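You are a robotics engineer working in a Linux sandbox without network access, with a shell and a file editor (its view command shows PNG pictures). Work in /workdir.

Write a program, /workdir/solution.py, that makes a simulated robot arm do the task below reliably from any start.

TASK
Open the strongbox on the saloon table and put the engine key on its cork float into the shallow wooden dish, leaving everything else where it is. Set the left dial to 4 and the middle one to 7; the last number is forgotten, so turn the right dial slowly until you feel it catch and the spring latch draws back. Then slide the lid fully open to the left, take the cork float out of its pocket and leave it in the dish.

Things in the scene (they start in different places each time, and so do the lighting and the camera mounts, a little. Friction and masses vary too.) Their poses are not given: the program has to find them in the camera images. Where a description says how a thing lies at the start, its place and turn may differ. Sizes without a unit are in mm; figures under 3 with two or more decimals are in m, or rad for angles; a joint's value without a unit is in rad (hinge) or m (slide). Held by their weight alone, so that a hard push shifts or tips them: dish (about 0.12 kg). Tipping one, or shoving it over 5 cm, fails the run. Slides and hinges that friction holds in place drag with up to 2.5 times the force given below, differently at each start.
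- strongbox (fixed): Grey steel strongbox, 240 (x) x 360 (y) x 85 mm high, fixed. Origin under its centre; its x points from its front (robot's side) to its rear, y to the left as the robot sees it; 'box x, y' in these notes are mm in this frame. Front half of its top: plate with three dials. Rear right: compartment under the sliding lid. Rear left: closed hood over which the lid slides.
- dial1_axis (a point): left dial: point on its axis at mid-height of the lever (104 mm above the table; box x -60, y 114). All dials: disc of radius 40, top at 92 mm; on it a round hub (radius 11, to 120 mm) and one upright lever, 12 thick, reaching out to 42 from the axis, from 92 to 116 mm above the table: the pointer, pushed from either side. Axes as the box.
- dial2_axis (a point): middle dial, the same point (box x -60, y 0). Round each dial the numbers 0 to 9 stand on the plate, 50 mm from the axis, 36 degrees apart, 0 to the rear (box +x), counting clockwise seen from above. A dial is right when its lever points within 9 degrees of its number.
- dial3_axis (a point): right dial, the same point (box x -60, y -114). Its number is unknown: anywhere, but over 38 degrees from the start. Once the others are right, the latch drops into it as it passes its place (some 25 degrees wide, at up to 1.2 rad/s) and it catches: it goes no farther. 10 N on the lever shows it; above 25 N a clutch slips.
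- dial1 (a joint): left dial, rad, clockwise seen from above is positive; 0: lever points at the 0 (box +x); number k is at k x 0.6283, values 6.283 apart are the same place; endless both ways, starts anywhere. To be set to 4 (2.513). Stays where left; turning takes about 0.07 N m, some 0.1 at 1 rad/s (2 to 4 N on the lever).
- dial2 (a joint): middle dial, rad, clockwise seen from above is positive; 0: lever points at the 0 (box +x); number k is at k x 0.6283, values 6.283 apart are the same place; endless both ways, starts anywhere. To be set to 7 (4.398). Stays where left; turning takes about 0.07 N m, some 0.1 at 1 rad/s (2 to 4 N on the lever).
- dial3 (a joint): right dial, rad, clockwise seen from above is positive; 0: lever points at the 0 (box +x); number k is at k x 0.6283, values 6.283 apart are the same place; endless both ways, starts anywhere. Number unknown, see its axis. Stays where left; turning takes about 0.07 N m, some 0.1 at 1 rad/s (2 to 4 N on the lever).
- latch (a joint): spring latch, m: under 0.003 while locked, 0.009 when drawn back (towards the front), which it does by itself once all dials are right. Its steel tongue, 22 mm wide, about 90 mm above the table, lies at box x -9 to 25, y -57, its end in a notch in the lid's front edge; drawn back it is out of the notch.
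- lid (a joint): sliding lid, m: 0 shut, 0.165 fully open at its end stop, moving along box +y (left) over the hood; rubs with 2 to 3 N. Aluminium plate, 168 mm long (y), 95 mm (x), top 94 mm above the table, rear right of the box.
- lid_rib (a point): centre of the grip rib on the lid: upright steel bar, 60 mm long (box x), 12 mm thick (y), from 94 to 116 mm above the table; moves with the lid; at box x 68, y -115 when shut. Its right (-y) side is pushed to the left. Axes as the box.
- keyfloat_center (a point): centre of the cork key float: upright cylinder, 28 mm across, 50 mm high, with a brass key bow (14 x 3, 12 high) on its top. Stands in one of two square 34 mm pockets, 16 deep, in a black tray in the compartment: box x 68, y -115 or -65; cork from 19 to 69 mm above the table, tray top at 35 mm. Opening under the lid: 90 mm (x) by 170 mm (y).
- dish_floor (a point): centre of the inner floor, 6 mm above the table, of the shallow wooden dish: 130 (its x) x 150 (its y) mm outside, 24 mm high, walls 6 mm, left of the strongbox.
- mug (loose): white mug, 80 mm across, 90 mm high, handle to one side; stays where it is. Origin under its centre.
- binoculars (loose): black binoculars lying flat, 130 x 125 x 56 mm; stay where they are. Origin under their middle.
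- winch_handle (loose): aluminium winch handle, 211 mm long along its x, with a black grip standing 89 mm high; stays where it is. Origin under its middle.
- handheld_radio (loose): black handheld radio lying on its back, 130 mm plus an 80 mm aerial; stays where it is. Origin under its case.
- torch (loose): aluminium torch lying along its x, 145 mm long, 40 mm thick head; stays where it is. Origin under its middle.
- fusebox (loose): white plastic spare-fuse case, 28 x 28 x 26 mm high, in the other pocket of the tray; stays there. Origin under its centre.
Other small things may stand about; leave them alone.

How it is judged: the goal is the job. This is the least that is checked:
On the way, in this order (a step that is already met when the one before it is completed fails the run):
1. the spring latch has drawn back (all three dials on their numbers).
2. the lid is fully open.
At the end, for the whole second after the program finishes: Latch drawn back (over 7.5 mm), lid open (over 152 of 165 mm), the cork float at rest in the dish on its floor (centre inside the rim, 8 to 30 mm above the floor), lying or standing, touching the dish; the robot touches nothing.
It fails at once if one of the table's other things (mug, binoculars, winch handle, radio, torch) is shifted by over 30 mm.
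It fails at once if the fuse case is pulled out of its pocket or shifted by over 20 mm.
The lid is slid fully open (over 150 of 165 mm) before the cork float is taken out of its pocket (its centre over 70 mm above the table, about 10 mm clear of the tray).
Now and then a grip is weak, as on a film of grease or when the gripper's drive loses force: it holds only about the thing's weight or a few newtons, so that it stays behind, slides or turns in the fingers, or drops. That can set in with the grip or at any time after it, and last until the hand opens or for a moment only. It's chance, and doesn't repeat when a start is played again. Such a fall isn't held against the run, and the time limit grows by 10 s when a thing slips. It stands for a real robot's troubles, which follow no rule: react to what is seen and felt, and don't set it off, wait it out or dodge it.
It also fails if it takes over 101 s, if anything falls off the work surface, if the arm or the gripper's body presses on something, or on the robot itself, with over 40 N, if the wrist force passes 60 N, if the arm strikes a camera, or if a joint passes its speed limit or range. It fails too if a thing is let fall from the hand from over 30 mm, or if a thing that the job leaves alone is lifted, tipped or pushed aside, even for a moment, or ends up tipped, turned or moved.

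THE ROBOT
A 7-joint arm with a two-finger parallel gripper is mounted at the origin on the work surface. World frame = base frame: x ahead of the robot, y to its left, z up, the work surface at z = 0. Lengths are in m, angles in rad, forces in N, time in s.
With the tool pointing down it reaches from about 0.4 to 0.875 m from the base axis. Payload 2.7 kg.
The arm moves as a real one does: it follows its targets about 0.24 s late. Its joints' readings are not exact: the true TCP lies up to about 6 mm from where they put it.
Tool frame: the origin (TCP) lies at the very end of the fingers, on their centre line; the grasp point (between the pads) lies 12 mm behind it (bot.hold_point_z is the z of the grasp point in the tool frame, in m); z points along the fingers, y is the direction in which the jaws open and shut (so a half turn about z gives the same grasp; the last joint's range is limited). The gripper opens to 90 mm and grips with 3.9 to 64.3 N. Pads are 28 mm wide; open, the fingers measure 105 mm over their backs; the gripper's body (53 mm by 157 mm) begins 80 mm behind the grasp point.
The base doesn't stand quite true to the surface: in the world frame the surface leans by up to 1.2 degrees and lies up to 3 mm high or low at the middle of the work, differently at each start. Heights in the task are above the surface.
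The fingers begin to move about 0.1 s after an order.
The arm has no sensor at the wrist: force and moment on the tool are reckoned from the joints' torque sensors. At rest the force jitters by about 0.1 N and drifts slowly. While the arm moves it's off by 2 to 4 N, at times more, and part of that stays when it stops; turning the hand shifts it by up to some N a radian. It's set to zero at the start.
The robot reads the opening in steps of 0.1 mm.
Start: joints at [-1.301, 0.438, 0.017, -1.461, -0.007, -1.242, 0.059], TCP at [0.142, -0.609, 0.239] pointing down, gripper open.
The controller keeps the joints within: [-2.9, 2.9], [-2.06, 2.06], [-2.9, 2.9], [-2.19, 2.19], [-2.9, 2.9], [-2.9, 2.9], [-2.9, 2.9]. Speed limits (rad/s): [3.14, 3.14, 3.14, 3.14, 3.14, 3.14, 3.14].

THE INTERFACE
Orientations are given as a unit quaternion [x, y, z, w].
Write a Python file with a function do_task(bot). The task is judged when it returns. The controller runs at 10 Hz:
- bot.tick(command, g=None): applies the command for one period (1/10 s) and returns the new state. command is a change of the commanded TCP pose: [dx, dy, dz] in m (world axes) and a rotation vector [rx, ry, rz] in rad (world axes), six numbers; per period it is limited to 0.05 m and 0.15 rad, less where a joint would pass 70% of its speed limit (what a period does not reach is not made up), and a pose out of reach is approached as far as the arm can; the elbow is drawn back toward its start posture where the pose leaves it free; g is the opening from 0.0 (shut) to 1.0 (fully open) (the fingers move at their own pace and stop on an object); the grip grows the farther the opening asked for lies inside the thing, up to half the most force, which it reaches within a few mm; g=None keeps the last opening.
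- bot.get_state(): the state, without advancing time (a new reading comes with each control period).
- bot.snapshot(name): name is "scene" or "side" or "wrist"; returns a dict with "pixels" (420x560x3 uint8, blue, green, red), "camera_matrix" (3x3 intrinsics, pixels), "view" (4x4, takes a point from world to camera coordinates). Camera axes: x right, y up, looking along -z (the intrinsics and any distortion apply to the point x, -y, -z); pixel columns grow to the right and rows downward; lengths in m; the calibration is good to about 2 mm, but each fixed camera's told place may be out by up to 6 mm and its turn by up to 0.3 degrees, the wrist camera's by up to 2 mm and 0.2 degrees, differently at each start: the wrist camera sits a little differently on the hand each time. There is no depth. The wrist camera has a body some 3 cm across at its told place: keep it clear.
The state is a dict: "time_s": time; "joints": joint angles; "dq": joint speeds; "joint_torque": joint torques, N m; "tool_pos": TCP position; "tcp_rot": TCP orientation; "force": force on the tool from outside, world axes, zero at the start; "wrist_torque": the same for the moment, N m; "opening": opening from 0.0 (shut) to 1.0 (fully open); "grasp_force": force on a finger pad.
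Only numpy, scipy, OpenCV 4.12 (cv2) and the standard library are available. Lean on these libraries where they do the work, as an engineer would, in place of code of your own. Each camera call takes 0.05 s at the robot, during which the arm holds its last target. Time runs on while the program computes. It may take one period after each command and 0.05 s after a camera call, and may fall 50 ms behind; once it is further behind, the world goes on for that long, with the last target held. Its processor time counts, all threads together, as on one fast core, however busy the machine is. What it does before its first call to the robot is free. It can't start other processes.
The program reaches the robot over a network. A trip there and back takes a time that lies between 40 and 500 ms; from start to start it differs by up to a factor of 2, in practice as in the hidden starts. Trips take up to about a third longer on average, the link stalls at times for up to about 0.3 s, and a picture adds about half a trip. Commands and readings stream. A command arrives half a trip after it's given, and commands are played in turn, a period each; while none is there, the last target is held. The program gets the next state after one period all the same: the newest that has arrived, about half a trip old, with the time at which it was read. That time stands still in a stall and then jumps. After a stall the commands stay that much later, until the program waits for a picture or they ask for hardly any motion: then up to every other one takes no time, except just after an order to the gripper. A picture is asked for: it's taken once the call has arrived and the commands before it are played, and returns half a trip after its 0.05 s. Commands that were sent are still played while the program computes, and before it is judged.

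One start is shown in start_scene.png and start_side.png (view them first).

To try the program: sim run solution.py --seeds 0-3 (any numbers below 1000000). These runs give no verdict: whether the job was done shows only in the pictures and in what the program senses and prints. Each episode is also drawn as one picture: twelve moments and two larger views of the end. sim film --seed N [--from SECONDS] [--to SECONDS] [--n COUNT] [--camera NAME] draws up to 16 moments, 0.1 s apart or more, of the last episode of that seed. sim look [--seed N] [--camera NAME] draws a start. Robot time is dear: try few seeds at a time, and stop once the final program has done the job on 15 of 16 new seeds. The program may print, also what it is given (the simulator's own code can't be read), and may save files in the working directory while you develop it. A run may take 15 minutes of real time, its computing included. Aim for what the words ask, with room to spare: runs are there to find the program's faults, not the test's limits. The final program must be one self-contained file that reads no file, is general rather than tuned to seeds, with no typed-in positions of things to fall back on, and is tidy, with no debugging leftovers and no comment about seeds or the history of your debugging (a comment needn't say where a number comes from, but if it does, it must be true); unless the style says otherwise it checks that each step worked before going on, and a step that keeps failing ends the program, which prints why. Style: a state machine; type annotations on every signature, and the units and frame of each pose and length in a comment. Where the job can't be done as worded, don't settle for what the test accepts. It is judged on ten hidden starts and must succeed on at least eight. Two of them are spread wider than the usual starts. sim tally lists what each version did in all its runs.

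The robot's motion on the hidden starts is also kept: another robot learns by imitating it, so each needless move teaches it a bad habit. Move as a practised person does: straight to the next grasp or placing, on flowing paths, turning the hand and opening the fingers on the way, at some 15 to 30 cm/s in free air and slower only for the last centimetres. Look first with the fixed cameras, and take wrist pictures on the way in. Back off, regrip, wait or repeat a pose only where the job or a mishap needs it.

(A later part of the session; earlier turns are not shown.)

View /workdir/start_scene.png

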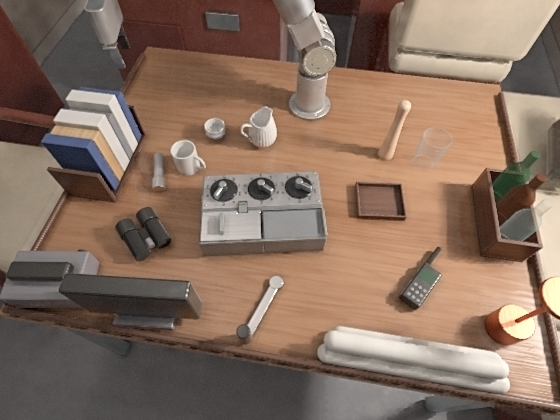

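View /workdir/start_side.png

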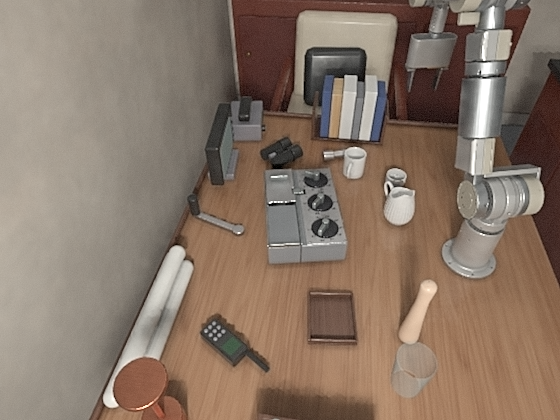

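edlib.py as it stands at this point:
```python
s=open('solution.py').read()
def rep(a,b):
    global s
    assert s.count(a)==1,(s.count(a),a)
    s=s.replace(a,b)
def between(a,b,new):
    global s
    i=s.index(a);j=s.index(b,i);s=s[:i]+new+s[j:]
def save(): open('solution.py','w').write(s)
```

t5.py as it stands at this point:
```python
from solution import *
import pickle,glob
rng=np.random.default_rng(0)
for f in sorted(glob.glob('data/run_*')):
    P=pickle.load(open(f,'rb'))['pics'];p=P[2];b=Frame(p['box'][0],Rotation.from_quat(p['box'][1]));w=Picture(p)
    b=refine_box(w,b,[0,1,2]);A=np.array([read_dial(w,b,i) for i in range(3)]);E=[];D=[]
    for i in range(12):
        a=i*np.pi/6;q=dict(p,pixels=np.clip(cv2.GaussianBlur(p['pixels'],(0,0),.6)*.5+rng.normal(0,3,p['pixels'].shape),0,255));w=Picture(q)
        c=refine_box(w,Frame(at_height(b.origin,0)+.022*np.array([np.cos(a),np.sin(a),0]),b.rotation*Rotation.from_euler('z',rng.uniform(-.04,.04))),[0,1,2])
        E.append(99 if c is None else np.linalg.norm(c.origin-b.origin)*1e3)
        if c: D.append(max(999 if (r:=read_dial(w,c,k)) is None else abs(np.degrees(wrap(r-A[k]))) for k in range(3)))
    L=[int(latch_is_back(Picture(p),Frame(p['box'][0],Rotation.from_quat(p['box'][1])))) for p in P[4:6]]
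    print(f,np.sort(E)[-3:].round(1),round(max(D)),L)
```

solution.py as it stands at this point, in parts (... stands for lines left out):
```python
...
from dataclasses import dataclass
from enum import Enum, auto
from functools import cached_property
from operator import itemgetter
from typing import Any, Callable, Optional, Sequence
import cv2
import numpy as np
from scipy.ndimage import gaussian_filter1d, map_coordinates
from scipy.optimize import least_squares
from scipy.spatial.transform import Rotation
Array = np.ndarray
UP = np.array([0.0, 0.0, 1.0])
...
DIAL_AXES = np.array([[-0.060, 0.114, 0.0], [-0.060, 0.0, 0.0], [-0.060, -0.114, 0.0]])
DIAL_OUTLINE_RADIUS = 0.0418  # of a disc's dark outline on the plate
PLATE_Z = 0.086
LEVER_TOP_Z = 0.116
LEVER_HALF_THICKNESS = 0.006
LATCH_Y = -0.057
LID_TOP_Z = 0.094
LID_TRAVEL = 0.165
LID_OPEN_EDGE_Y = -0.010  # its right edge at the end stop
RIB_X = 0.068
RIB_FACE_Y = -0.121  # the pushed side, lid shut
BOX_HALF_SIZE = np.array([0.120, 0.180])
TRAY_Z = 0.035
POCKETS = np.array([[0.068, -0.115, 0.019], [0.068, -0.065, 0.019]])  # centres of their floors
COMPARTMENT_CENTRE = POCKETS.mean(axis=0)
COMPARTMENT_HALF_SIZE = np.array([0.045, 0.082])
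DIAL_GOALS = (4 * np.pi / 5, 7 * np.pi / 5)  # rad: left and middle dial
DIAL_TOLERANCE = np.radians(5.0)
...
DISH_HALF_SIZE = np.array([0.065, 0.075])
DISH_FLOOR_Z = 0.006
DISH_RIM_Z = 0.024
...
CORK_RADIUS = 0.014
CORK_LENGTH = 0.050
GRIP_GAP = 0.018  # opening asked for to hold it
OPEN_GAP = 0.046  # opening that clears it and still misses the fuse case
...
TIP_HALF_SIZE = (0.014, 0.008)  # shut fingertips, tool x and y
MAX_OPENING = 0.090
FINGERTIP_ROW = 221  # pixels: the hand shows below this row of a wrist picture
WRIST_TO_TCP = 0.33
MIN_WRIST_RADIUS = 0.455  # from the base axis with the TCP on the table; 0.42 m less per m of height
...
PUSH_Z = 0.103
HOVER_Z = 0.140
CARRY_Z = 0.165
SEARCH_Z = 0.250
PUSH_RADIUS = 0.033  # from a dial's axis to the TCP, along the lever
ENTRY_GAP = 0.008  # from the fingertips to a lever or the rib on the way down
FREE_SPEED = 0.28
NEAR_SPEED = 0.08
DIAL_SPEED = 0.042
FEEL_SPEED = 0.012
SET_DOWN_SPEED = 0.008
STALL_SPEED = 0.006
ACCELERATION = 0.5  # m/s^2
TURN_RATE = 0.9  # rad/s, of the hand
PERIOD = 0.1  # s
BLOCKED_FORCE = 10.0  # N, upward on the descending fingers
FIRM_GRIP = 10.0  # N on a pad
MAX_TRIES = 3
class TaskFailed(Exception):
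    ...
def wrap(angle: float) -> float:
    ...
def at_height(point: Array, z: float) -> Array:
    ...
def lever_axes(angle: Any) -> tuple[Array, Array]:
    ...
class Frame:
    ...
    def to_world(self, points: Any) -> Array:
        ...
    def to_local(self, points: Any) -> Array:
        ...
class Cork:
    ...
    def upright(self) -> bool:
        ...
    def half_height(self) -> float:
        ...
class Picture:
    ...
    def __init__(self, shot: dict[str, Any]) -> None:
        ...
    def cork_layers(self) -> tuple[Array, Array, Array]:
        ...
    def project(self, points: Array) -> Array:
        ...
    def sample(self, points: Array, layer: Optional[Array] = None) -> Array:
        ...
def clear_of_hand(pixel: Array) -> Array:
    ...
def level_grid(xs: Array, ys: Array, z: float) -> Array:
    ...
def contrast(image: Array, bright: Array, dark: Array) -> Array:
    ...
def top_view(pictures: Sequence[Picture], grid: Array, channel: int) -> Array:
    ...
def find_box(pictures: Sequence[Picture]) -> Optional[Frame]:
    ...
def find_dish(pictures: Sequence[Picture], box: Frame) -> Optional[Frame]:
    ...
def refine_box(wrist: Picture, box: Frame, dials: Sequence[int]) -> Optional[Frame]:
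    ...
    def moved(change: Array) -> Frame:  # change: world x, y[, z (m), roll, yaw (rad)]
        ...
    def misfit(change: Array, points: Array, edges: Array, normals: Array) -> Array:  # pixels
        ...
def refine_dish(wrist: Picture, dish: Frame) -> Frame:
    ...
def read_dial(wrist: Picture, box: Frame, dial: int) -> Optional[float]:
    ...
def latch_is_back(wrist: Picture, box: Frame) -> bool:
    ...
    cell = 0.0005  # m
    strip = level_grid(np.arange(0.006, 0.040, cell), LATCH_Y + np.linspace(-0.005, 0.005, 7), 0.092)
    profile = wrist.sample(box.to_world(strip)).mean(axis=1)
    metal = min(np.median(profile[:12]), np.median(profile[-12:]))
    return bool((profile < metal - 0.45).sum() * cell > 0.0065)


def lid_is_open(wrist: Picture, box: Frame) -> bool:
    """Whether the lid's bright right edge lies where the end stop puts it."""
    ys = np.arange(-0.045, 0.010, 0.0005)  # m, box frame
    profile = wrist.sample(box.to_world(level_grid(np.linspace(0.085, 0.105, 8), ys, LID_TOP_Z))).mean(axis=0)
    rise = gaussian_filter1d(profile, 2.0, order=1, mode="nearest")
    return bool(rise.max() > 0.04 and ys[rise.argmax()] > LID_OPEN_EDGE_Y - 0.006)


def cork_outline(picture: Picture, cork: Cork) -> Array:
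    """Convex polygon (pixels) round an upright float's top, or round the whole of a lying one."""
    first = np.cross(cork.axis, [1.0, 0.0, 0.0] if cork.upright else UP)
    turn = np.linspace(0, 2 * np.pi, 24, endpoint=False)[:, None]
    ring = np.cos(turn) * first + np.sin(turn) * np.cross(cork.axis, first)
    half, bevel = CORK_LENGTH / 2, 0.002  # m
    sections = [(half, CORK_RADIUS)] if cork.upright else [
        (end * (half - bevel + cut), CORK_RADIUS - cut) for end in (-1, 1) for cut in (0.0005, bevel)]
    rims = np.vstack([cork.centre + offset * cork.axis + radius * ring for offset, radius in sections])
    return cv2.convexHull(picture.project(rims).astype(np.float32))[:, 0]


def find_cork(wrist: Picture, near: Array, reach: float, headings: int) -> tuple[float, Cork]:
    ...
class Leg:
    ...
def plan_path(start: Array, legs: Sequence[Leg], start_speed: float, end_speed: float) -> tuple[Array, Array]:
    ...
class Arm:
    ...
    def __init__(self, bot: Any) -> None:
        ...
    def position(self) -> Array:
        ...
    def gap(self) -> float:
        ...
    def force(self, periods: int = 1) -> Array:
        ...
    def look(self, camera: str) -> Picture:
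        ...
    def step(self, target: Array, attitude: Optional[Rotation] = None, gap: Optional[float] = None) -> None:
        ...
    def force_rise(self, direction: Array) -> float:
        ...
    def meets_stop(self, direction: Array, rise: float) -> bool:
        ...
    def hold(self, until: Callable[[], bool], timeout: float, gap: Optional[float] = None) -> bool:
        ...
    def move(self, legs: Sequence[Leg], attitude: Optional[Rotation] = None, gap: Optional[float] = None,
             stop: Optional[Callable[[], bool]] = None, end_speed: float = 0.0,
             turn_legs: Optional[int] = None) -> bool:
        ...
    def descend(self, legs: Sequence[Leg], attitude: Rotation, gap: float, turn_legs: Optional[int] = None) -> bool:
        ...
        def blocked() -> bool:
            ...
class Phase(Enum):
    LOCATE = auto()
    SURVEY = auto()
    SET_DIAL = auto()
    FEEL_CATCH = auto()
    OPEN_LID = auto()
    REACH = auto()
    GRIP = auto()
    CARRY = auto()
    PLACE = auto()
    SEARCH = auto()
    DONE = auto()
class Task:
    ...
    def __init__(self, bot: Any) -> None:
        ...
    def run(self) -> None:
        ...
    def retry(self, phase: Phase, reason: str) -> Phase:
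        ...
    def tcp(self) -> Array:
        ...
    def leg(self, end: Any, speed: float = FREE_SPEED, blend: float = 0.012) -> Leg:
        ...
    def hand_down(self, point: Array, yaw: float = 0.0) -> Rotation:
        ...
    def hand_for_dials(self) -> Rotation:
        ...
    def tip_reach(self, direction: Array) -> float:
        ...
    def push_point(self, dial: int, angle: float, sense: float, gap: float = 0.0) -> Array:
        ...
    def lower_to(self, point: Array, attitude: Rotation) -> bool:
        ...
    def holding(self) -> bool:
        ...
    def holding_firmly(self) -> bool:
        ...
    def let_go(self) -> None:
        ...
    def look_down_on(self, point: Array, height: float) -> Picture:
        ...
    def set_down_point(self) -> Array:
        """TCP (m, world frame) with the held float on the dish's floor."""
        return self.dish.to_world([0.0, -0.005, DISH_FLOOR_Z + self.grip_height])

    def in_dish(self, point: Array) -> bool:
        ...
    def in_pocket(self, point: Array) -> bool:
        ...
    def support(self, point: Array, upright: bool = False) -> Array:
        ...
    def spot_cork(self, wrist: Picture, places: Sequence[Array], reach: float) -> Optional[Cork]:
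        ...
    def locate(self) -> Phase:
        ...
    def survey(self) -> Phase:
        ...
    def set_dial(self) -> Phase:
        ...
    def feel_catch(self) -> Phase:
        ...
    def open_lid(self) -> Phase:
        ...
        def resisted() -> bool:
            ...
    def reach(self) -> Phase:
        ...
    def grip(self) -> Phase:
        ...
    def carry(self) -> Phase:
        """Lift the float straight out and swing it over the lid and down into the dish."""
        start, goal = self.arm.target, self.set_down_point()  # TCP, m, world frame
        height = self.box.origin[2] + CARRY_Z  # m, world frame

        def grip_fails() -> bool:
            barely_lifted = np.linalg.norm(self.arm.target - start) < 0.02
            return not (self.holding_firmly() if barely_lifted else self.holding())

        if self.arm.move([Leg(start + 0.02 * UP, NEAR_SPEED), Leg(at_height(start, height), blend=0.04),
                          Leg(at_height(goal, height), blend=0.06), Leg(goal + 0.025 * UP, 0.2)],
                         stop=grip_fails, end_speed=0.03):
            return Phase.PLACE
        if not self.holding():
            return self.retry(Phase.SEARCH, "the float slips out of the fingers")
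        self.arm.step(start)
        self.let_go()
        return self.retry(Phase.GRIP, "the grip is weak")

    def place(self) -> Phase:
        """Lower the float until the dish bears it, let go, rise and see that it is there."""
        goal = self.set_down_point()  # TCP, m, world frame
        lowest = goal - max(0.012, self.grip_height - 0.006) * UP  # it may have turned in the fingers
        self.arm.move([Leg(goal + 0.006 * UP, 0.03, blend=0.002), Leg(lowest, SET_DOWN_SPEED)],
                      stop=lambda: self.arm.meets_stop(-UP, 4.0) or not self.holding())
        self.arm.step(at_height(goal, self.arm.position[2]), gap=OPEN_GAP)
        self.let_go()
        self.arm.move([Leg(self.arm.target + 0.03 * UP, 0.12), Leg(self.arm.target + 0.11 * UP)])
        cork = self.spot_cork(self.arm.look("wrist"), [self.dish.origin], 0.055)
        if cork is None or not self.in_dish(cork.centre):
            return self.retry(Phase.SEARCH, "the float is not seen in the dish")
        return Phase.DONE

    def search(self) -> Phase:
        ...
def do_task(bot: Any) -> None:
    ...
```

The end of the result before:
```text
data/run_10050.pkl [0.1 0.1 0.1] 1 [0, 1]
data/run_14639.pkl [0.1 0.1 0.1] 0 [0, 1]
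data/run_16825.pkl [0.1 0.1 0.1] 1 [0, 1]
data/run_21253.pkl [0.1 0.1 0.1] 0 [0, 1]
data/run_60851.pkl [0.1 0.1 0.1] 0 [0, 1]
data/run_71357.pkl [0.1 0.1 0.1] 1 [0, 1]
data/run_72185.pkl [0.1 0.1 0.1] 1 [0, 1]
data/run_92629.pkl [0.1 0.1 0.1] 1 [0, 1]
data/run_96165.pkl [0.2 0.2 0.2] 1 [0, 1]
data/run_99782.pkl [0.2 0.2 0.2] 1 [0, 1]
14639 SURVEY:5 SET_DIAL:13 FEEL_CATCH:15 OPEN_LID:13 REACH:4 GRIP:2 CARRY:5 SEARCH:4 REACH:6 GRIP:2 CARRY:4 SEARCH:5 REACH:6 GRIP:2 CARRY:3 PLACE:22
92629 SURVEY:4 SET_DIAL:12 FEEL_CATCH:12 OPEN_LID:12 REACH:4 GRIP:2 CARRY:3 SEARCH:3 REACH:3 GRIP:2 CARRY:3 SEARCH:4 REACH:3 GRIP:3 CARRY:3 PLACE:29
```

```bash
cd /workdir; python3 - <<'E'
from edlib import *
rep("Leg(goal + 0.025 * UP, 0.2)","Leg(goal + 0.022 * UP, 0.2)")
rep("stop=grip_fails, end_speed=0.03","stop=grip_fails, end_speed=2 * SET_DOWN_SPEED")
rep("Leg(goal + 0.006 * UP, 0.03, blend=0.002)","Leg(goal + 0.007 * UP, 2 * SET_DOWN_SPEED, blend=0.002)")
save()
E
sim run solution.py --seeds 100-103
```

```text
seed 100: ran (42.11 s, 0.28 s of it while the program computed)
  peaks (forces smoothed over 0.04 s; joint_speed as a share of its limit): {'wrist_N': 21.43, 'joint_speed': 0.18}
  printed:
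    Done: the strongbox is open and the float is in the dish.
seed 101: ran (53.55 s, 0.25 s of it while the program computed)
  peaks (forces smoothed over 0.04 s; joint_speed as a share of its limit): {'wrist_N': 19.63, 'joint_speed': 0.21}
  printed:
    Trying again: the lid is not fully open.
    Done: the strongbox is open and the float is in the dish.
seed 102: ran (45.11 s, 0.27 s of it while the program computed)
  peaks (forces smoothed over 0.04 s; joint_speed as a share of its limit): {'wrist_N': 22.97, 'joint_speed': 0.18}
  printed:
    Done: the strongbox is open and the float is in the dish.
seed 103: ran (42.05 s, 0.24 s of it while the program computed)
  peaks (forces smoothed over 0.04 s; joint_speed as a share of its limit): {'wrist_N': 18.74, 'joint_speed': 0.18}
  printed:
    Done: the strongbox is open and the float is in the dish.
seed 100 drawn, picture: /workdir/pics/film_24_100.png
seed 101 drawn, picture: /workdir/pics/film_24_101.png
seed 102 drawn, picture: /workdir/pics/film_24_102.png
seed 103 drawn, picture: /workdir/pics/film_24_103.png
4 run
```

View /workdir/pics/film_24_101.png

```bash
cd /workdir; cat solution.py wrap.py > dev.py; sim run dev.py --seeds 101 | tee o.txt; k=$(grep ' id ' o.txt | awk '{print $2}'); python3 -c "
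from solution import *
import pickle
np.set_printoptions(precision=4,suppress=True,linewidth=200)
d=pickle.load(open('data/run_$k.pkl','rb'));P=[p for p in d['pics'] if p['phase']=='OPEN_LID'];b=Frame(P[0]['box'][0],Rotation.from_quat(P[0]['box'][1]))
L=d['log'];C=np.cumsum([l[0][:3] for l in L],0)+[0.1417,-0.6083,0.2376]
for j in [j for j,l in enumerate(L) if l[3]=='OPEN_LID'][14:52]: print(round(L[j][2]['time_s'],2),b.to_local(C[j]),b.to_local(L[j][2]['tool_pos']),L[j][2]['force'].round(1))
for p in P: print((np.exp(Picture(p).sample(b.to_world(level_grid(np.linspace(.085,.105,8),np.arange(-.03,.002,.001),.094))).mean(0))-10).round())
cv2.imwrite('m.png',np.hstack([p['pixels'] for p in P]))"
```

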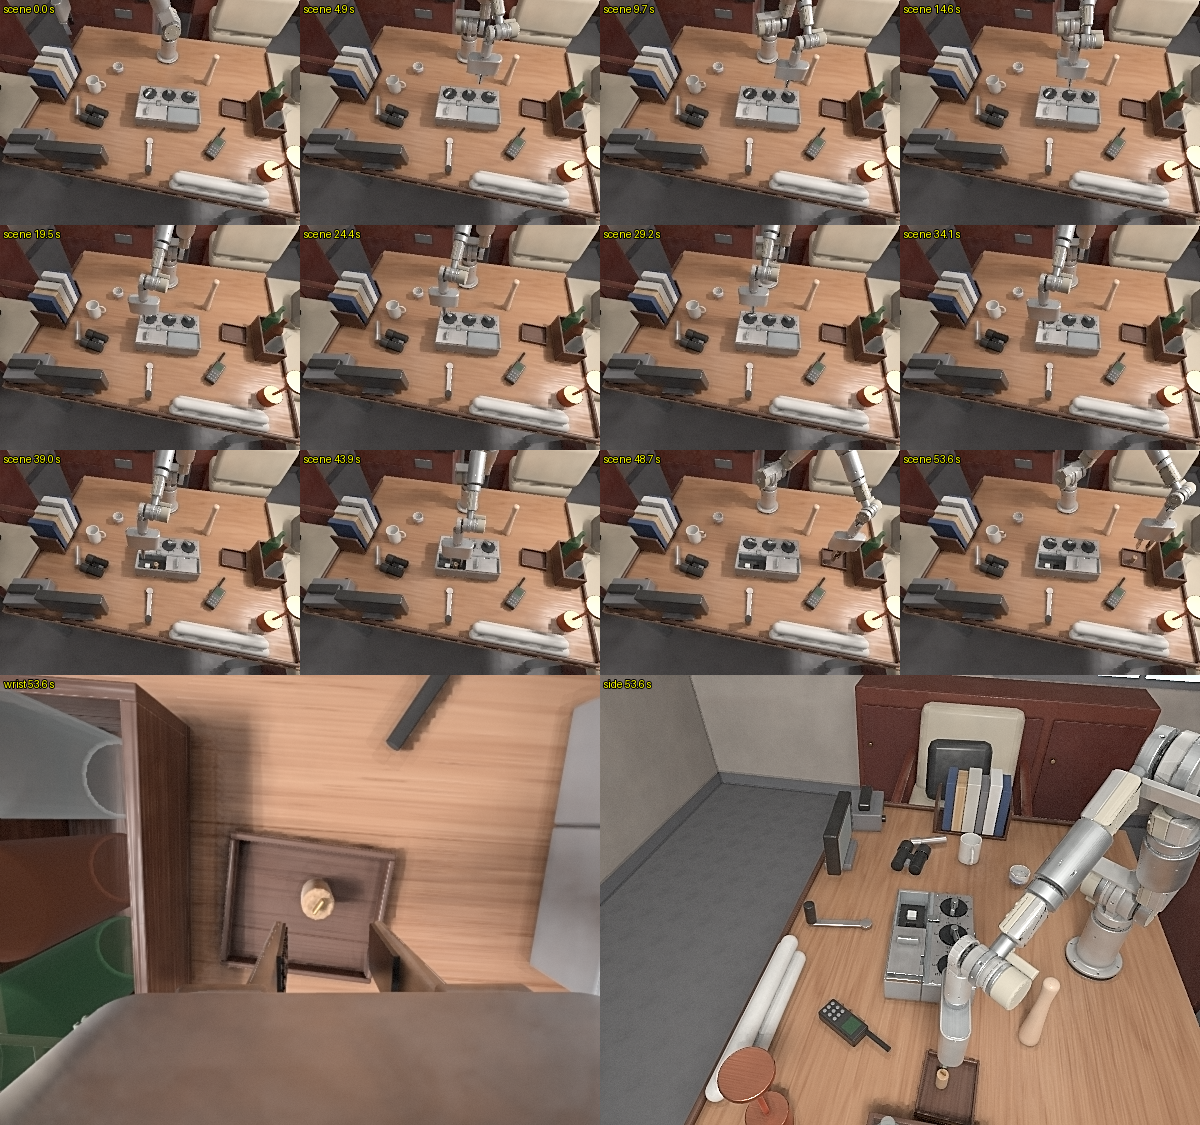

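```text
seed 101: ran (53.66 s, 0.41 s of it while the program computed)
  peaks (forces smoothed over 0.04 s; joint_speed as a share of its limit): {'wrist_N': 19.62, 'joint_speed': 0.21}
  printed:
    0.0 LOCATE  [0.4839 0.0642 0.    ] [0.     0.     0.0698]
    3.9 SURVEY [129. -81.  32.] [ 0.4745  0.0629 -0.0065] [-0.0088 -0.0003  0.0825]
    9.8 SET_DIAL [  3. -81.  32.] [ 0.4758  0.0619 -0.0065] [-0.0088 -0.0003  0.0825]
    14.8 SET_DIAL [ 3.  1. 32.] [ 0.4742  0.0628 -0.0065] [-0.0088 -0.0003  0.0825]
    32.2 FEEL_CATCH 
    Trying again: the lid is not fully open.
    37.6 OPEN_LID 
      cork 0.82 ([0.067, -0.065, 0.044], True)
    42.3 OPEN_LID 
    44.0 REACH 
    44.5 GRIP 
    48.0 CARRY 
      cork 0.71 ([0.001, -0.006, 0.031], True)
    51.9 PLACE 
    Done: the strongbox is open and the float is in the dish.
    id 30485
seed 101 drawn, picture: /workdir/pics/film_25_101.png
1 run
34.02 [ 0.068  -0.137   0.1293] [ 0.0348 -0.1297  0.1439] [-2.8 -1.2  0.2]
34.12 [ 0.068  -0.137   0.1213] [ 0.0483 -0.1348  0.1433] [-3.3 -3.7 -0.2]
34.22 [ 0.068  -0.137   0.1134] [ 0.0569 -0.1366  0.1405] [-2.2 -1.9  0.5]
34.32 [ 0.068  -0.137   0.1064] [ 0.0618 -0.1372  0.135 ] [-3.2 -1.1 -1.2]
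34.42 [ 0.068 -0.137  0.104] [ 0.0666 -0.1377  0.1289] [-4.4 -1.3  0.3]
34.52 [ 0.068  -0.1346  0.104 ] [ 0.0706 -0.1381  0.1228] [-3.1 -2.5  2.1]
34.62 [ 0.068  -0.1307  0.104 ] [ 0.0697 -0.1379  0.1151] [-2.  -3.1  0.4]
34.72 [ 0.068  -0.1247  0.104 ] [ 0.0685 -0.1374  0.1095] [-2.4 -0.9  1. ]
34.82 [ 0.068  -0.1138  0.104 ] [ 0.0681 -0.1366  0.1069] [-2.  -2.8  0.8]
34.92 [ 0.068  -0.0994  0.104 ] [ 0.0678 -0.1355  0.1057] [-4.8 -1.1  0.2]
35.02 [ 0.068  -0.0845  0.104 ] [ 0.0675 -0.1309  0.1045] [-1.1 -3.1  1.7]
35.12 [ 0.068  -0.0697  0.104 ] [ 0.0675 -0.1232  0.1035] [-3.2 -8.   3.6]
35.22 [ 0.068  -0.0549  0.104 ] [ 0.0677 -0.1122  0.1023] [-1.1 -6.8  6.1]
35.32 [ 0.068  -0.0401  0.104 ] [ 0.0678 -0.0987  0.1019] [-3.5 -7.3  4.6]
35.42 [ 0.068  -0.0253  0.104 ] [ 0.0679 -0.0844  0.1019] [-1.7 -7.1  5. ]
35.52 [ 0.068  -0.0105  0.104 ] [ 0.0681 -0.0698  0.1019] [-2.4 -8.8  5.3]
35.62 [0.068  0.0043 0.104 ] [ 0.0682 -0.055   0.1019] [-1.7 -7.   5.2]
35.72 [0.068  0.0181 0.104 ] [ 0.0684 -0.0402  0.1019] [-3.  -8.   5.7]
35.82 [0.068  0.0276 0.104 ] [ 0.0685 -0.0254  0.1019] [ 0.9 -6.4  3.6]
35.92 [0.068  0.0322 0.104 ] [ 0.0687 -0.0107  0.1019] [-0.5 -5.   3.6]
36.02 [0.068  0.0347 0.104 ] [0.0688 0.0033 0.1019] [ 3.4 -6.5  1.4]
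36.12 [0.068  0.0372 0.104 ] [0.0682 0.015  0.1019] [ 3.6 -7.   0.4]
36.22 [0.068 0.039 0.104] [0.0677 0.0232 0.1019] [ 2.6 -6.9 -0.3]
36.32 [0.068 0.039 0.104] [0.0673 0.0283 0.1019] [ 1.9 -4.8 -0.8]
36.42 [0.068 0.039 0.104] [0.067  0.0317 0.1019] [ 2.6 -5.6  0.5]
36.52 [0.068 0.039 0.104] [0.0667 0.0341 0.1019] [ 0.7 -6.3  1.7]
36.62 [0.068  0.0369 0.1043] [0.0666 0.0351 0.1019] [ 2.9 -8.   0.2]
36.72 [0.068  0.0306 0.1055] [0.0666 0.0351 0.102 ] [ 2.4 -9.4 -0.6]
36.82 [0.068  0.0208 0.1094] [0.0666 0.0351 0.102 ] [ 2.9 -9.7 -0.8]
36.92 [0.068 0.009 0.116] [0.0666 0.0351 0.102 ] [ 3.3 -8.8 -1. ]
37.02 [ 0.066  -0.0044  0.1199] [0.0663 0.0346 0.1019] [-3.4  0.7 -0.5]
37.12 [ 0.0634 -0.0218  0.1251] [0.0647 0.0296 0.103 ] [-3.5 -0.8 -2. ]
37.22 [ 0.0608 -0.0398  0.1304] [0.0647 0.0215 0.1079] [-2.9 -1.2 -0.5]
37.32 [ 0.0587 -0.0539  0.1346] [0.0656 0.0095 0.1146] [-2.6 -1.  -1.5]
37.42 [ 0.0572 -0.0639  0.1376] [ 0.0647 -0.0077  0.1209] [-3.5 -1.1  1.8]
37.52 [ 0.0564 -0.0694  0.1392] [ 0.063  -0.0253  0.1266] [-1.5 -1.9 -0.1]
37.62 [ 0.056 -0.072  0.14 ] [ 0.0608 -0.0408  0.1314] [-4.2 -3.4 -0.7]
37.99 [ 0.0564 -0.0742  0.14  ] [ 0.0564 -0.07    0.1401] [-1.9 -2.   0.3]
[ 14.  15.  17.  15.  14.  13.  14.  11.   6.   1.   6.  24.  27.  28.  26.  26.  26.  33.  28.  31.  63. 111. 117. 116. 116. 117. 118. 119. 120. 120. 122. 123.]
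[ 16.  16.  14.  14.  11.  14.  11.  14.   7.   2.   5.  24.  27.  27.  26.  23.  24.  30.  27.  31.  62. 109. 115. 114. 115. 115. 115. 116. 117. 118. 120. 120.]
```

```bash
cd /workdir; python3 - <<'E'
from edlib import *
rep('''    rise = gaussian_filter1d(profile, 2.0, order=1, mode="nearest")
    return bool(rise.max() > 0.04''','''    rise = gaussian_filter1d(np.exp(profile - profile.max()), 2.0, order=1, mode="nearest")
    return bool(rise.max() > 0.03''')
rep("[0.0, -0.005, DISH_FLOOR_Z","[0.0, -0.008, DISH_FLOOR_Z")
save()
E
python3 -c "
from solution import *
import pickle,glob
for f in sorted(glob.glob('data/run_*')):
    p=[p for p in pickle.load(open(f,'rb'))['pics'] if p['phase']=='OPEN_LID'][0];b=Frame(p['box'][0],Rotation.from_quat(p['box'][1]))
    print([lid_is_open(Picture(p),Frame(b.to_world([0,s,0]),b.rotation)) for s in (0,.003,.009,.02,.05)])"
sim run solution.py --seeds 200-203 | grep -v drawn;  sim run solution.py --seeds 204-207 | grep -v drawn
```

```text
[True, True, False, False, True]
[True, True, False, False, False]
[True, True, False, False, False]
[True, True, False, False, False]
[True, True, False, False, True]
[True, True, False, False, False]
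[True, True, False, False, True]
[True, True, False, False, False]
[True, True, False, False, False]
[True, True, False, False, False]
[True, True, False, False, False]
seed 200: ran (46.64 s, 0.27 s of it while the program computed)
  peaks (forces smoothed over 0.04 s; joint_speed as a share of its limit): {'wrist_N': 18.07, 'joint_speed': 0.19}
  printed:
    Done: the strongbox is open and the float is in the dish.
seed 201: ran (40.29 s, 0.27 s of it while the program computed)
  peaks (forces smoothed over 0.04 s; joint_speed as a share of its limit): {'wrist_N': 16.82, 'joint_speed': 0.19}
  printed:
    Done: the strongbox is open and the float is in the dish.
seed 202: ran (49.38 s, 0.26 s of it while the program computed)
  peaks (forces smoothed over 0.04 s; joint_speed as a share of its limit): {'wrist_N': 17.56, 'joint_speed': 0.18}
  printed:
    Done: the strongbox is open and the float is in the dish.
seed 203: ran (49.62 s, 0.27 s of it while the program computed)
  peaks (forces smoothed over 0.04 s; joint_speed as a share of its limit): {'wrist_N': 26.79, 'joint_speed': 0.21}
  printed:
    Done: the strongbox is open and the float is in the dish.
4 run
seed 204: ran (50.1 s, 0.24 s of it while the program computed)
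  peaks (forces smoothed over 0.04 s; joint_speed as a share of its limit): {'wrist_N': 22.56, 'joint_speed': 0.18}
  printed:
    Done: the strongbox is open and the float is in the dish.
seed 205: ran (43.31 s, 0.26 s of it while the program computed)
  peaks (forces smoothed over 0.04 s; joint_speed as a share of its limit): {'wrist_N': 23.91, 'joint_speed': 0.21}
  printed:
    Done: the strongbox is open and the float is in the dish.
seed 206: ran (49.11 s, 0.24 s of it while the program computed)
  peaks (forces smoothed over 0.04 s; joint_speed as a share of its limit): {'wrist_N': 22.53, 'joint_speed': 0.21}
  printed:
    Done: the strongbox is open and the float is in the dish.
seed 207: ran (42.63 s, 0.24 s of it while the program computed)
  peaks (forces smoothed over 0.04 s; joint_speed as a share of its limit): {'wrist_N': 20.5, 'joint_speed': 0.18}
  printed:
    Done: the strongbox is open and the float is in the dish.
4 run
```

```bash
cd /workdir; python3 - <<'E'
from edlib import *
between("def lid_is_open","def cork_outline",'''def lid_is_open(wrist: Picture, box: Frame) -> bool:
    """Whether the dark compartment shows right up to where the end stop puts the bright lid's edge."""
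    def shade(first: float, last: float) -> float:  # a strip, m along box y from that edge
        strip = level_grid(np.linspace(0.085, 0.108, 8), LID_OPEN_EDGE_Y + np.linspace(first, last, 8), LID_TOP_Z)
        return float(np.percentile(wrist.sample(box.to_world(strip)), 85))

    return max(shade(-0.009, -0.006), shade(-0.025, -0.010)) < shade(0.004, 0.020) - 0.45


''')
save()
E
python3 -c "
from solution import *
import pickle,glob
for f in sorted(glob.glob('data/run_*')):
    p=[p for p in pickle.load(open(f,'rb'))['pics'] if p['phase']=='OPEN_LID'][0];b=Frame(p['box'][0],Rotation.from_quat(p['box'][1]));w=Picture(p)
    sh=lambda a,c:np.percentile(w.sample(b.to_world(level_grid(np.linspace(.085,.108,8),-.01+np.linspace(a,c,8),.094))),85)
    print(''.join(str(int(lid_is_open(w,Frame(b.to_world([0,s,0]),b.rotation)))) for s in np.arange(-.006,.15,.002)),round(sh(.004,.02)-max(sh(-.009,-.006),sh(-.025,-.01)),2))"
```

```text
111111100000000000000000000000000000000000000000000000000000000000000000000000 1.27
111111000000000000000000000000000000000000000000000000000000000000000000000000 1.18
111111100000000000000000000000000000000000000000000000000000000000000000000000 1.09
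111111100000000000000000000000000000000000000000000000000000000000000000000000 1.27
111111100000000000000000000000000000000000000000000000000000000000000000000000 1.26
111111000000000000000000000000000000000000000000000000000000000000000000000000 1.16
111111000000000000000000000000000000000000000000000000000000000000000000000000 1.36
111111000000000000000000000000000000000000000000000000000000000000000000000000 1.05
111111000000000000000000000000000000000000000000000000000000000000000000000000 0.83
111111100000000000000000000000000000000000000000000000000000000000000000000000 1.34
111111100000000000000000000000000000000000000000000000000000000000000000000000 1.66
```

```bash
cd /workdir; md5sum solution.py; for r in 300-303 304-307; do sim run solution.py --seeds $r | grep -v -e drawn -e printed | sed 's/(forces.*limit)//'; done
```

```text
eb83dfe336b49cb6251fb52101b34664  solution.py
seed 300: ran (48.63 s, 0.26 s of it while the program computed)
  peaks : {'wrist_N': 23.17, 'joint_speed': 0.19}
    Done: the strongbox is open and the float is in the dish.
seed 301: ran (43.0 s, 0.23 s of it while the program computed)
  peaks : {'wrist_N': 17.23, 'joint_speed': 0.18}
    Trying again: dial 1 is off its number.
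    Done: the strongbox is open and the float is in the dish.
seed 302: ran (37.66 s, 0.25 s of it while the program computed)
  peaks : {'wrist_N': 16.52, 'joint_speed': 0.16}
    Done: the strongbox is open and the float is in the dish.
seed 303: ran (48.57 s, 0.29 s of it while the program computed)
  peaks : {'wrist_N': 17.99, 'joint_speed': 0.18}
    Done: the strongbox is open and the float is in the dish.
4 run
seed 304: ran (47.71 s, 0.25 s of it while the program computed)
  peaks : {'wrist_N': 16.23, 'joint_speed': 0.18}
    Done: the strongbox is open and the float is in the dish.
seed 305: ran (44.84 s, 0.27 s of it while the program computed)
  peaks : {'wrist_N': 20.53, 'joint_speed': 0.19}
    Done: the strongbox is open and the float is in the dish.
seed 306: ran (47.58 s, 0.28 s of it while the program computed)
  peaks : {'wrist_N': 19.63, 'joint_speed': 0.19}
    Done: the strongbox is open and the float is in the dish.
seed 307: ran (46.64 s, 0.27 s of it while the program computed)
  peaks : {'wrist_N': 27.38, 'joint_speed': 0.2}
    Done: the strongbox is open and the float is in the dish.
4 run
```

```bash
cd /workdir; for r in 308-311 312-315; do sim run solution.py --seeds $r | grep -v -e drawn -e printed | sed 's/(forces.*limit)//'; done; python3 -c "
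import cv2,glob,numpy as np
for n,r in (('m',range(300,308)),('m2',range(308,316))):
    a=[cv2.putText(cv2.resize(cv2.imread(glob.glob(f'pics/film_*_{s}.png')[0])[675:],None,fx=.8,fy=.8,interpolation=cv2.INTER_AREA),str(s),(10,340),0,1,(0,0,255),2) for s in r]
    cv2.imwrite(n+'.png',np.vstack([np.hstack(a[i:i+2]) for i in range(0,8,2)]))"; sim tally
```

View /workdir/m.png

View /workdir/m2.png

```text
seed 308: ran (38.88 s, 0.28 s of it while the program computed)
  peaks : {'wrist_N': 22.3, 'joint_speed': 0.19}
    Done: the strongbox is open and the float is in the dish.
seed 309: ran (40.16 s, 0.26 s of it while the program computed)
  peaks : {'wrist_N': 25.47, 'joint_speed': 0.17}
    Done: the strongbox is open and the float is in the dish.
seed 310: ran (46.53 s, 0.23 s of it while the program computed)
  peaks : {'wrist_N': 22.3, 'joint_speed': 0.18}
    Trying again: dial 2 is off its number.
    Done: the strongbox is open and the float is in the dish.
seed 311: ran (39.5 s, 0.25 s of it while the program computed)
  peaks : {'wrist_N': 26.71, 'joint_speed': 0.2}
    Done: the strongbox is open and the float is in the dish.
4 run
seed 312: ran (44.58 s, 0.25 s of it while the program computed)
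  peaks : {'wrist_N': 28.75, 'joint_speed': 0.2}
    Done: the strongbox is open and the float is in the dish.
seed 313: ran (43.32 s, 0.22 s of it while the program computed)
  peaks : {'wrist_N': 19.03, 'joint_speed': 0.18}
    Done: the strongbox is open and the float is in the dish.
seed 314: ran (39.44 s, 0.27 s of it while the program computed)
  peaks : {'wrist_N': 18.56, 'joint_speed': 0.17}
    Done: the strongbox is open and the float is in the dish.
seed 315: ran (45.31 s, 0.18 s of it while the program computed)
  peaks : {'wrist_N': 18.41, 'joint_speed': 0.19}
    Done: the strongbox is open and the float is in the dish.
4 run
version 1, probe0.py: 6 runs, on seeds 0-3,6-7; peak wrist force 0 N, highest fall 0 mm, largest shift of a thing to be left alone 0 mm
version 2, probe1.py: 1 runs, on seeds 1; peak wrist force 12 N, highest fall 0 mm, largest shift of a thing to be left alone 0 mm
version 3, dev.py: 3 runs, on seeds 0-2; peak wrist force 36 N, highest fall 0 mm, largest shift of a thing to be left alone 0 mm
version 4, dev.py: 4 runs, on seeds 3-6; peak wrist force 30 N, highest fall 0 mm, largest shift of a thing to be left alone 0 mm
version 5, devdrop.py: 2 runs, on seeds 2-3; peak wrist force 17 N, highest fall 125 mm, largest shift of a thing to be left alone 23 mm
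version 6, devdrop.py: 2 runs, on seeds 7-8; peak wrist force 61 N, highest fall 50 mm, largest shift of a thing to be left alone 0 mm
version 7, devdrop.py: 2 runs, on seeds 8-9; peak wrist force 32 N, highest fall 67 mm, largest shift of a thing to be left alone 1 mm
version 8, solution.py: 4 runs, on seeds 100-103; peak wrist force 23 N, highest fall 0 mm, largest shift of a thing to be left alone 0 mm
version 9, dev.py: 1 runs, on seeds 101; peak wrist force 20 N, highest fall 0 mm, largest shift of a thing to be left alone 0 mm
version 10, solution.py: 8 runs, on seeds 200-207; peak wrist force 27 N, highest fall 0 mm, largest shift of a thing to be left alone 0 mm
version 11, solution.py as it stands: 16 runs, on seeds 300-315; peak wrist force 29 N, highest fall 0 mm, largest shift of a thing to be left alone 0 mm
```

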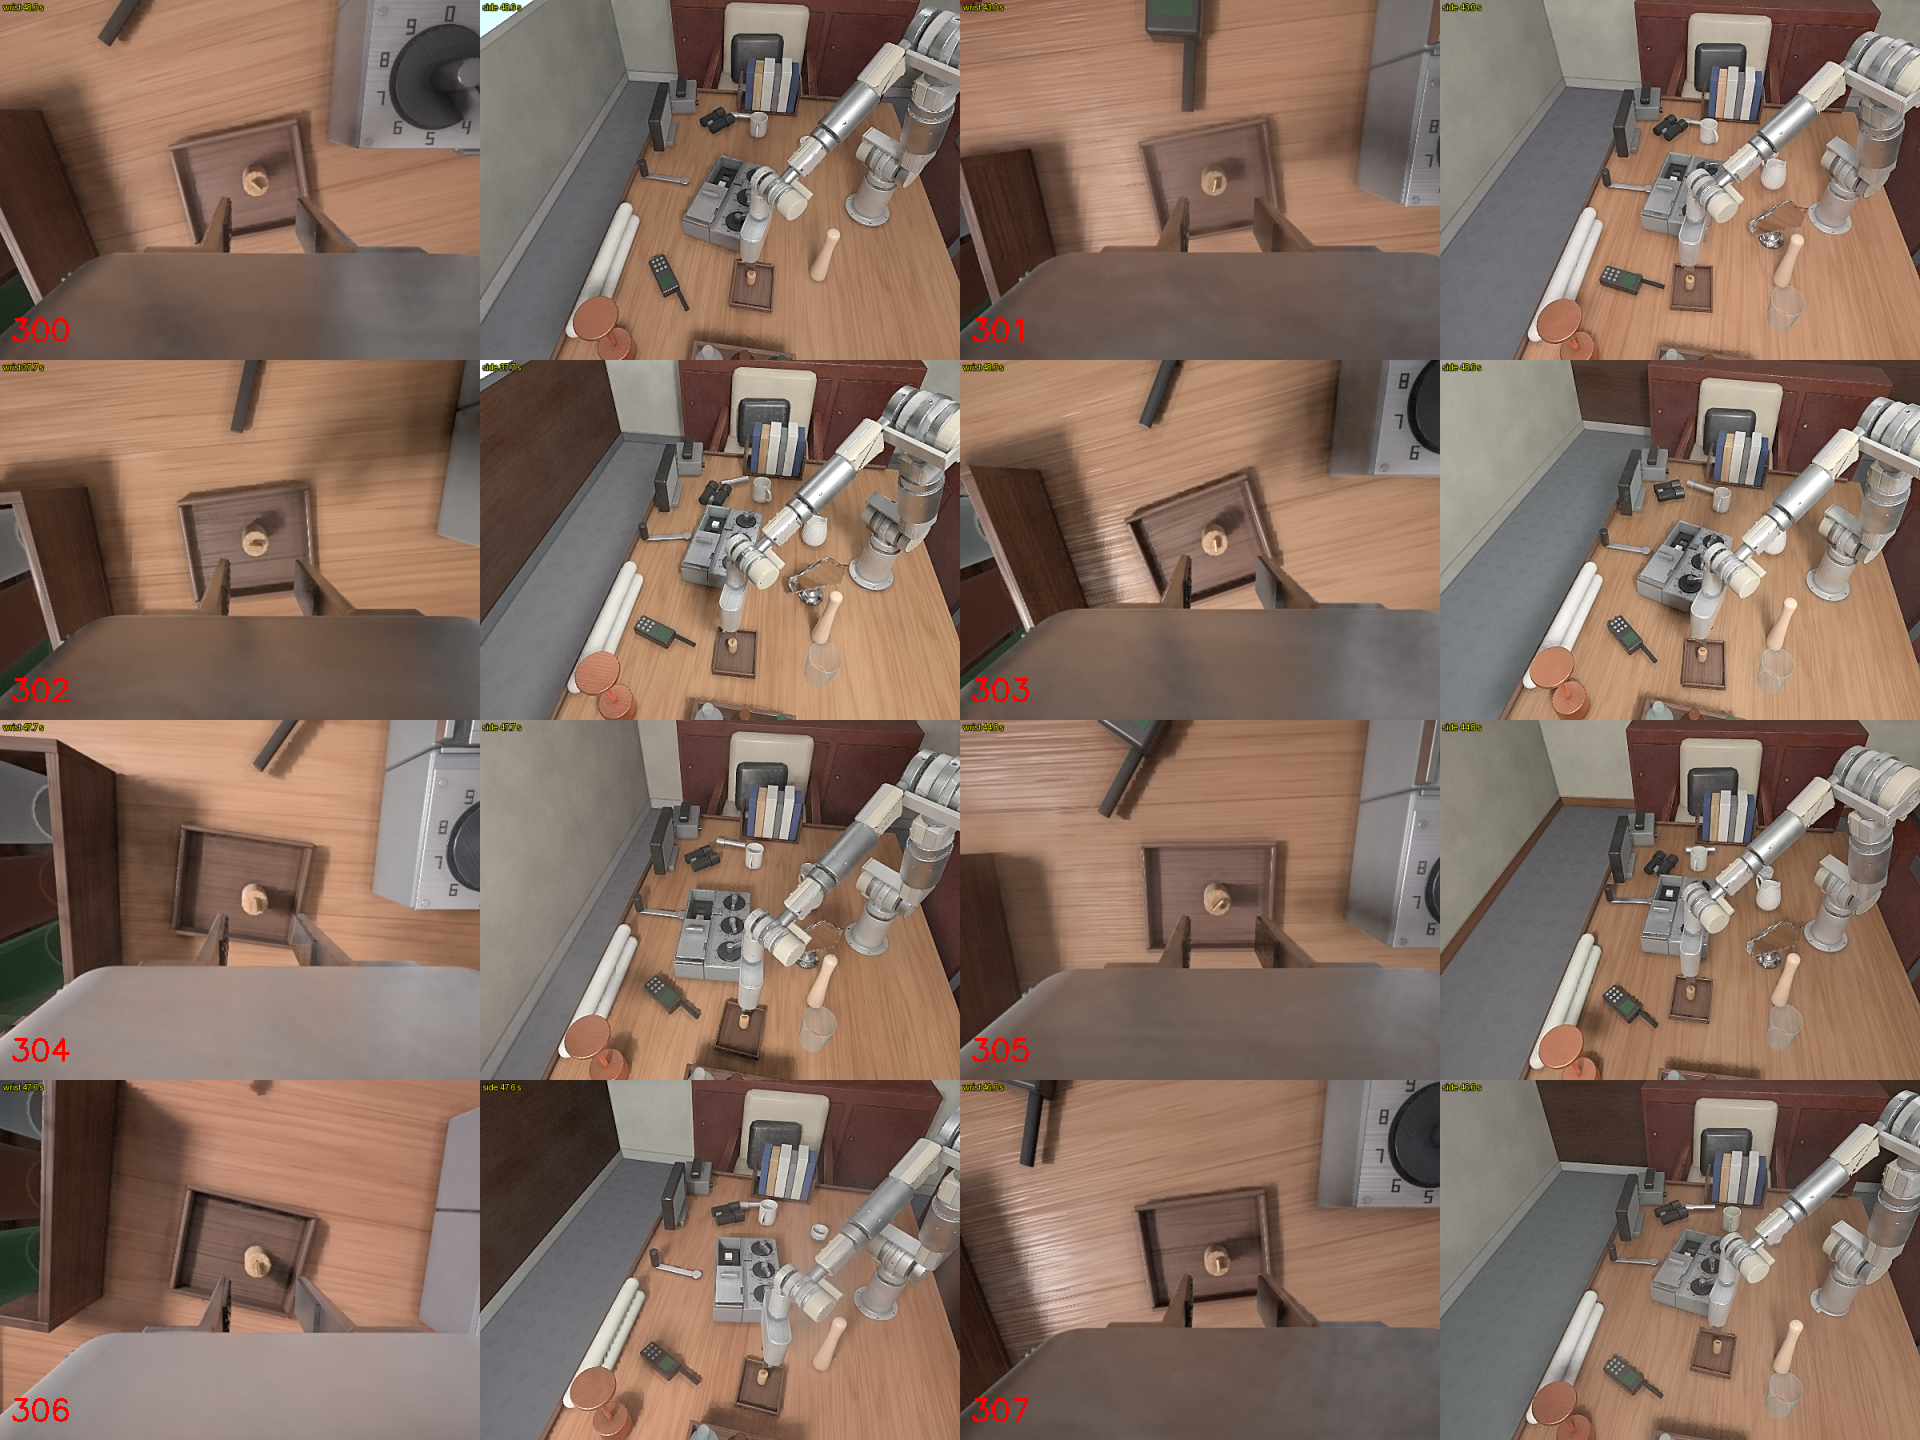

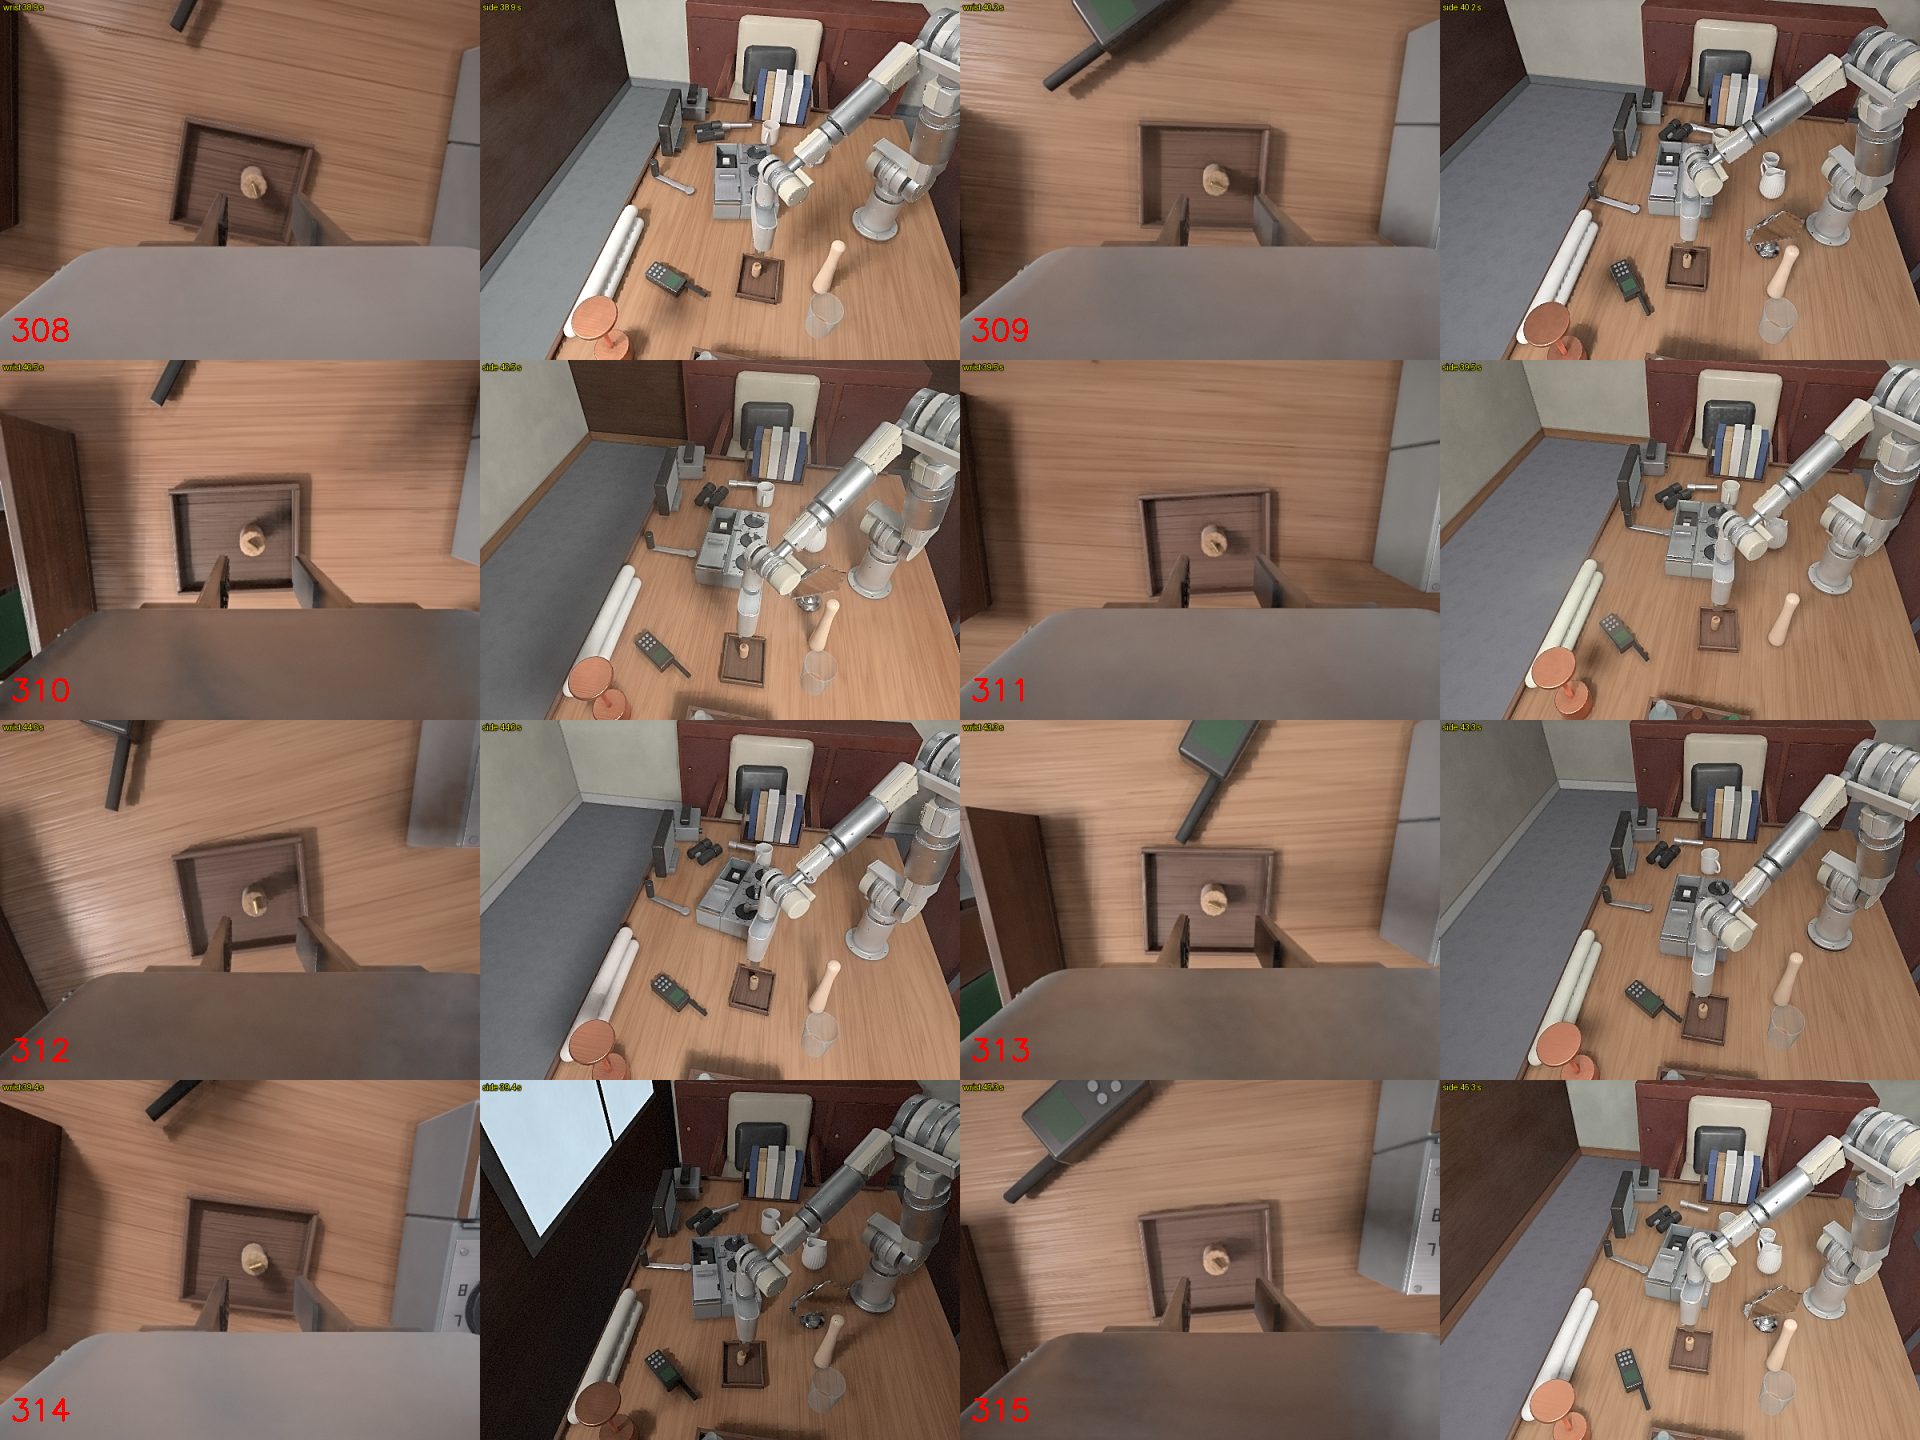

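```bash
cd /workdir; python3 -c "
import ast
t=ast.parse(open('solution.py').read())
print('unannotated:',[f.name for f in ast.walk(t) if isinstance(f,ast.FunctionDef) and (f.returns is None or any(a.annotation is None and a.arg!='self' for a in f.args.args))])"; grep -n -i -E "seed|debug|print\(|pickle|[^_]open\(|\.note" solution.py; mkdir -p dev; for f in *.py; do [ $f = solution.py ] || mv $f dev/; done; mv data keep m.png m2.png o.txt dev/; md5sum solution.py; ls
```

```text
unannotated: []
572:        print(f"Trying again: {reason}.")
873:        print(f"Giving up: {failure}.")
875:        print("Done: the strongbox is open and the float is in the dish.")
eb83dfe336b49cb6251fb52101b34664  solution.py
dev
pics
solution.py
start_scene.png
start_side.png
```

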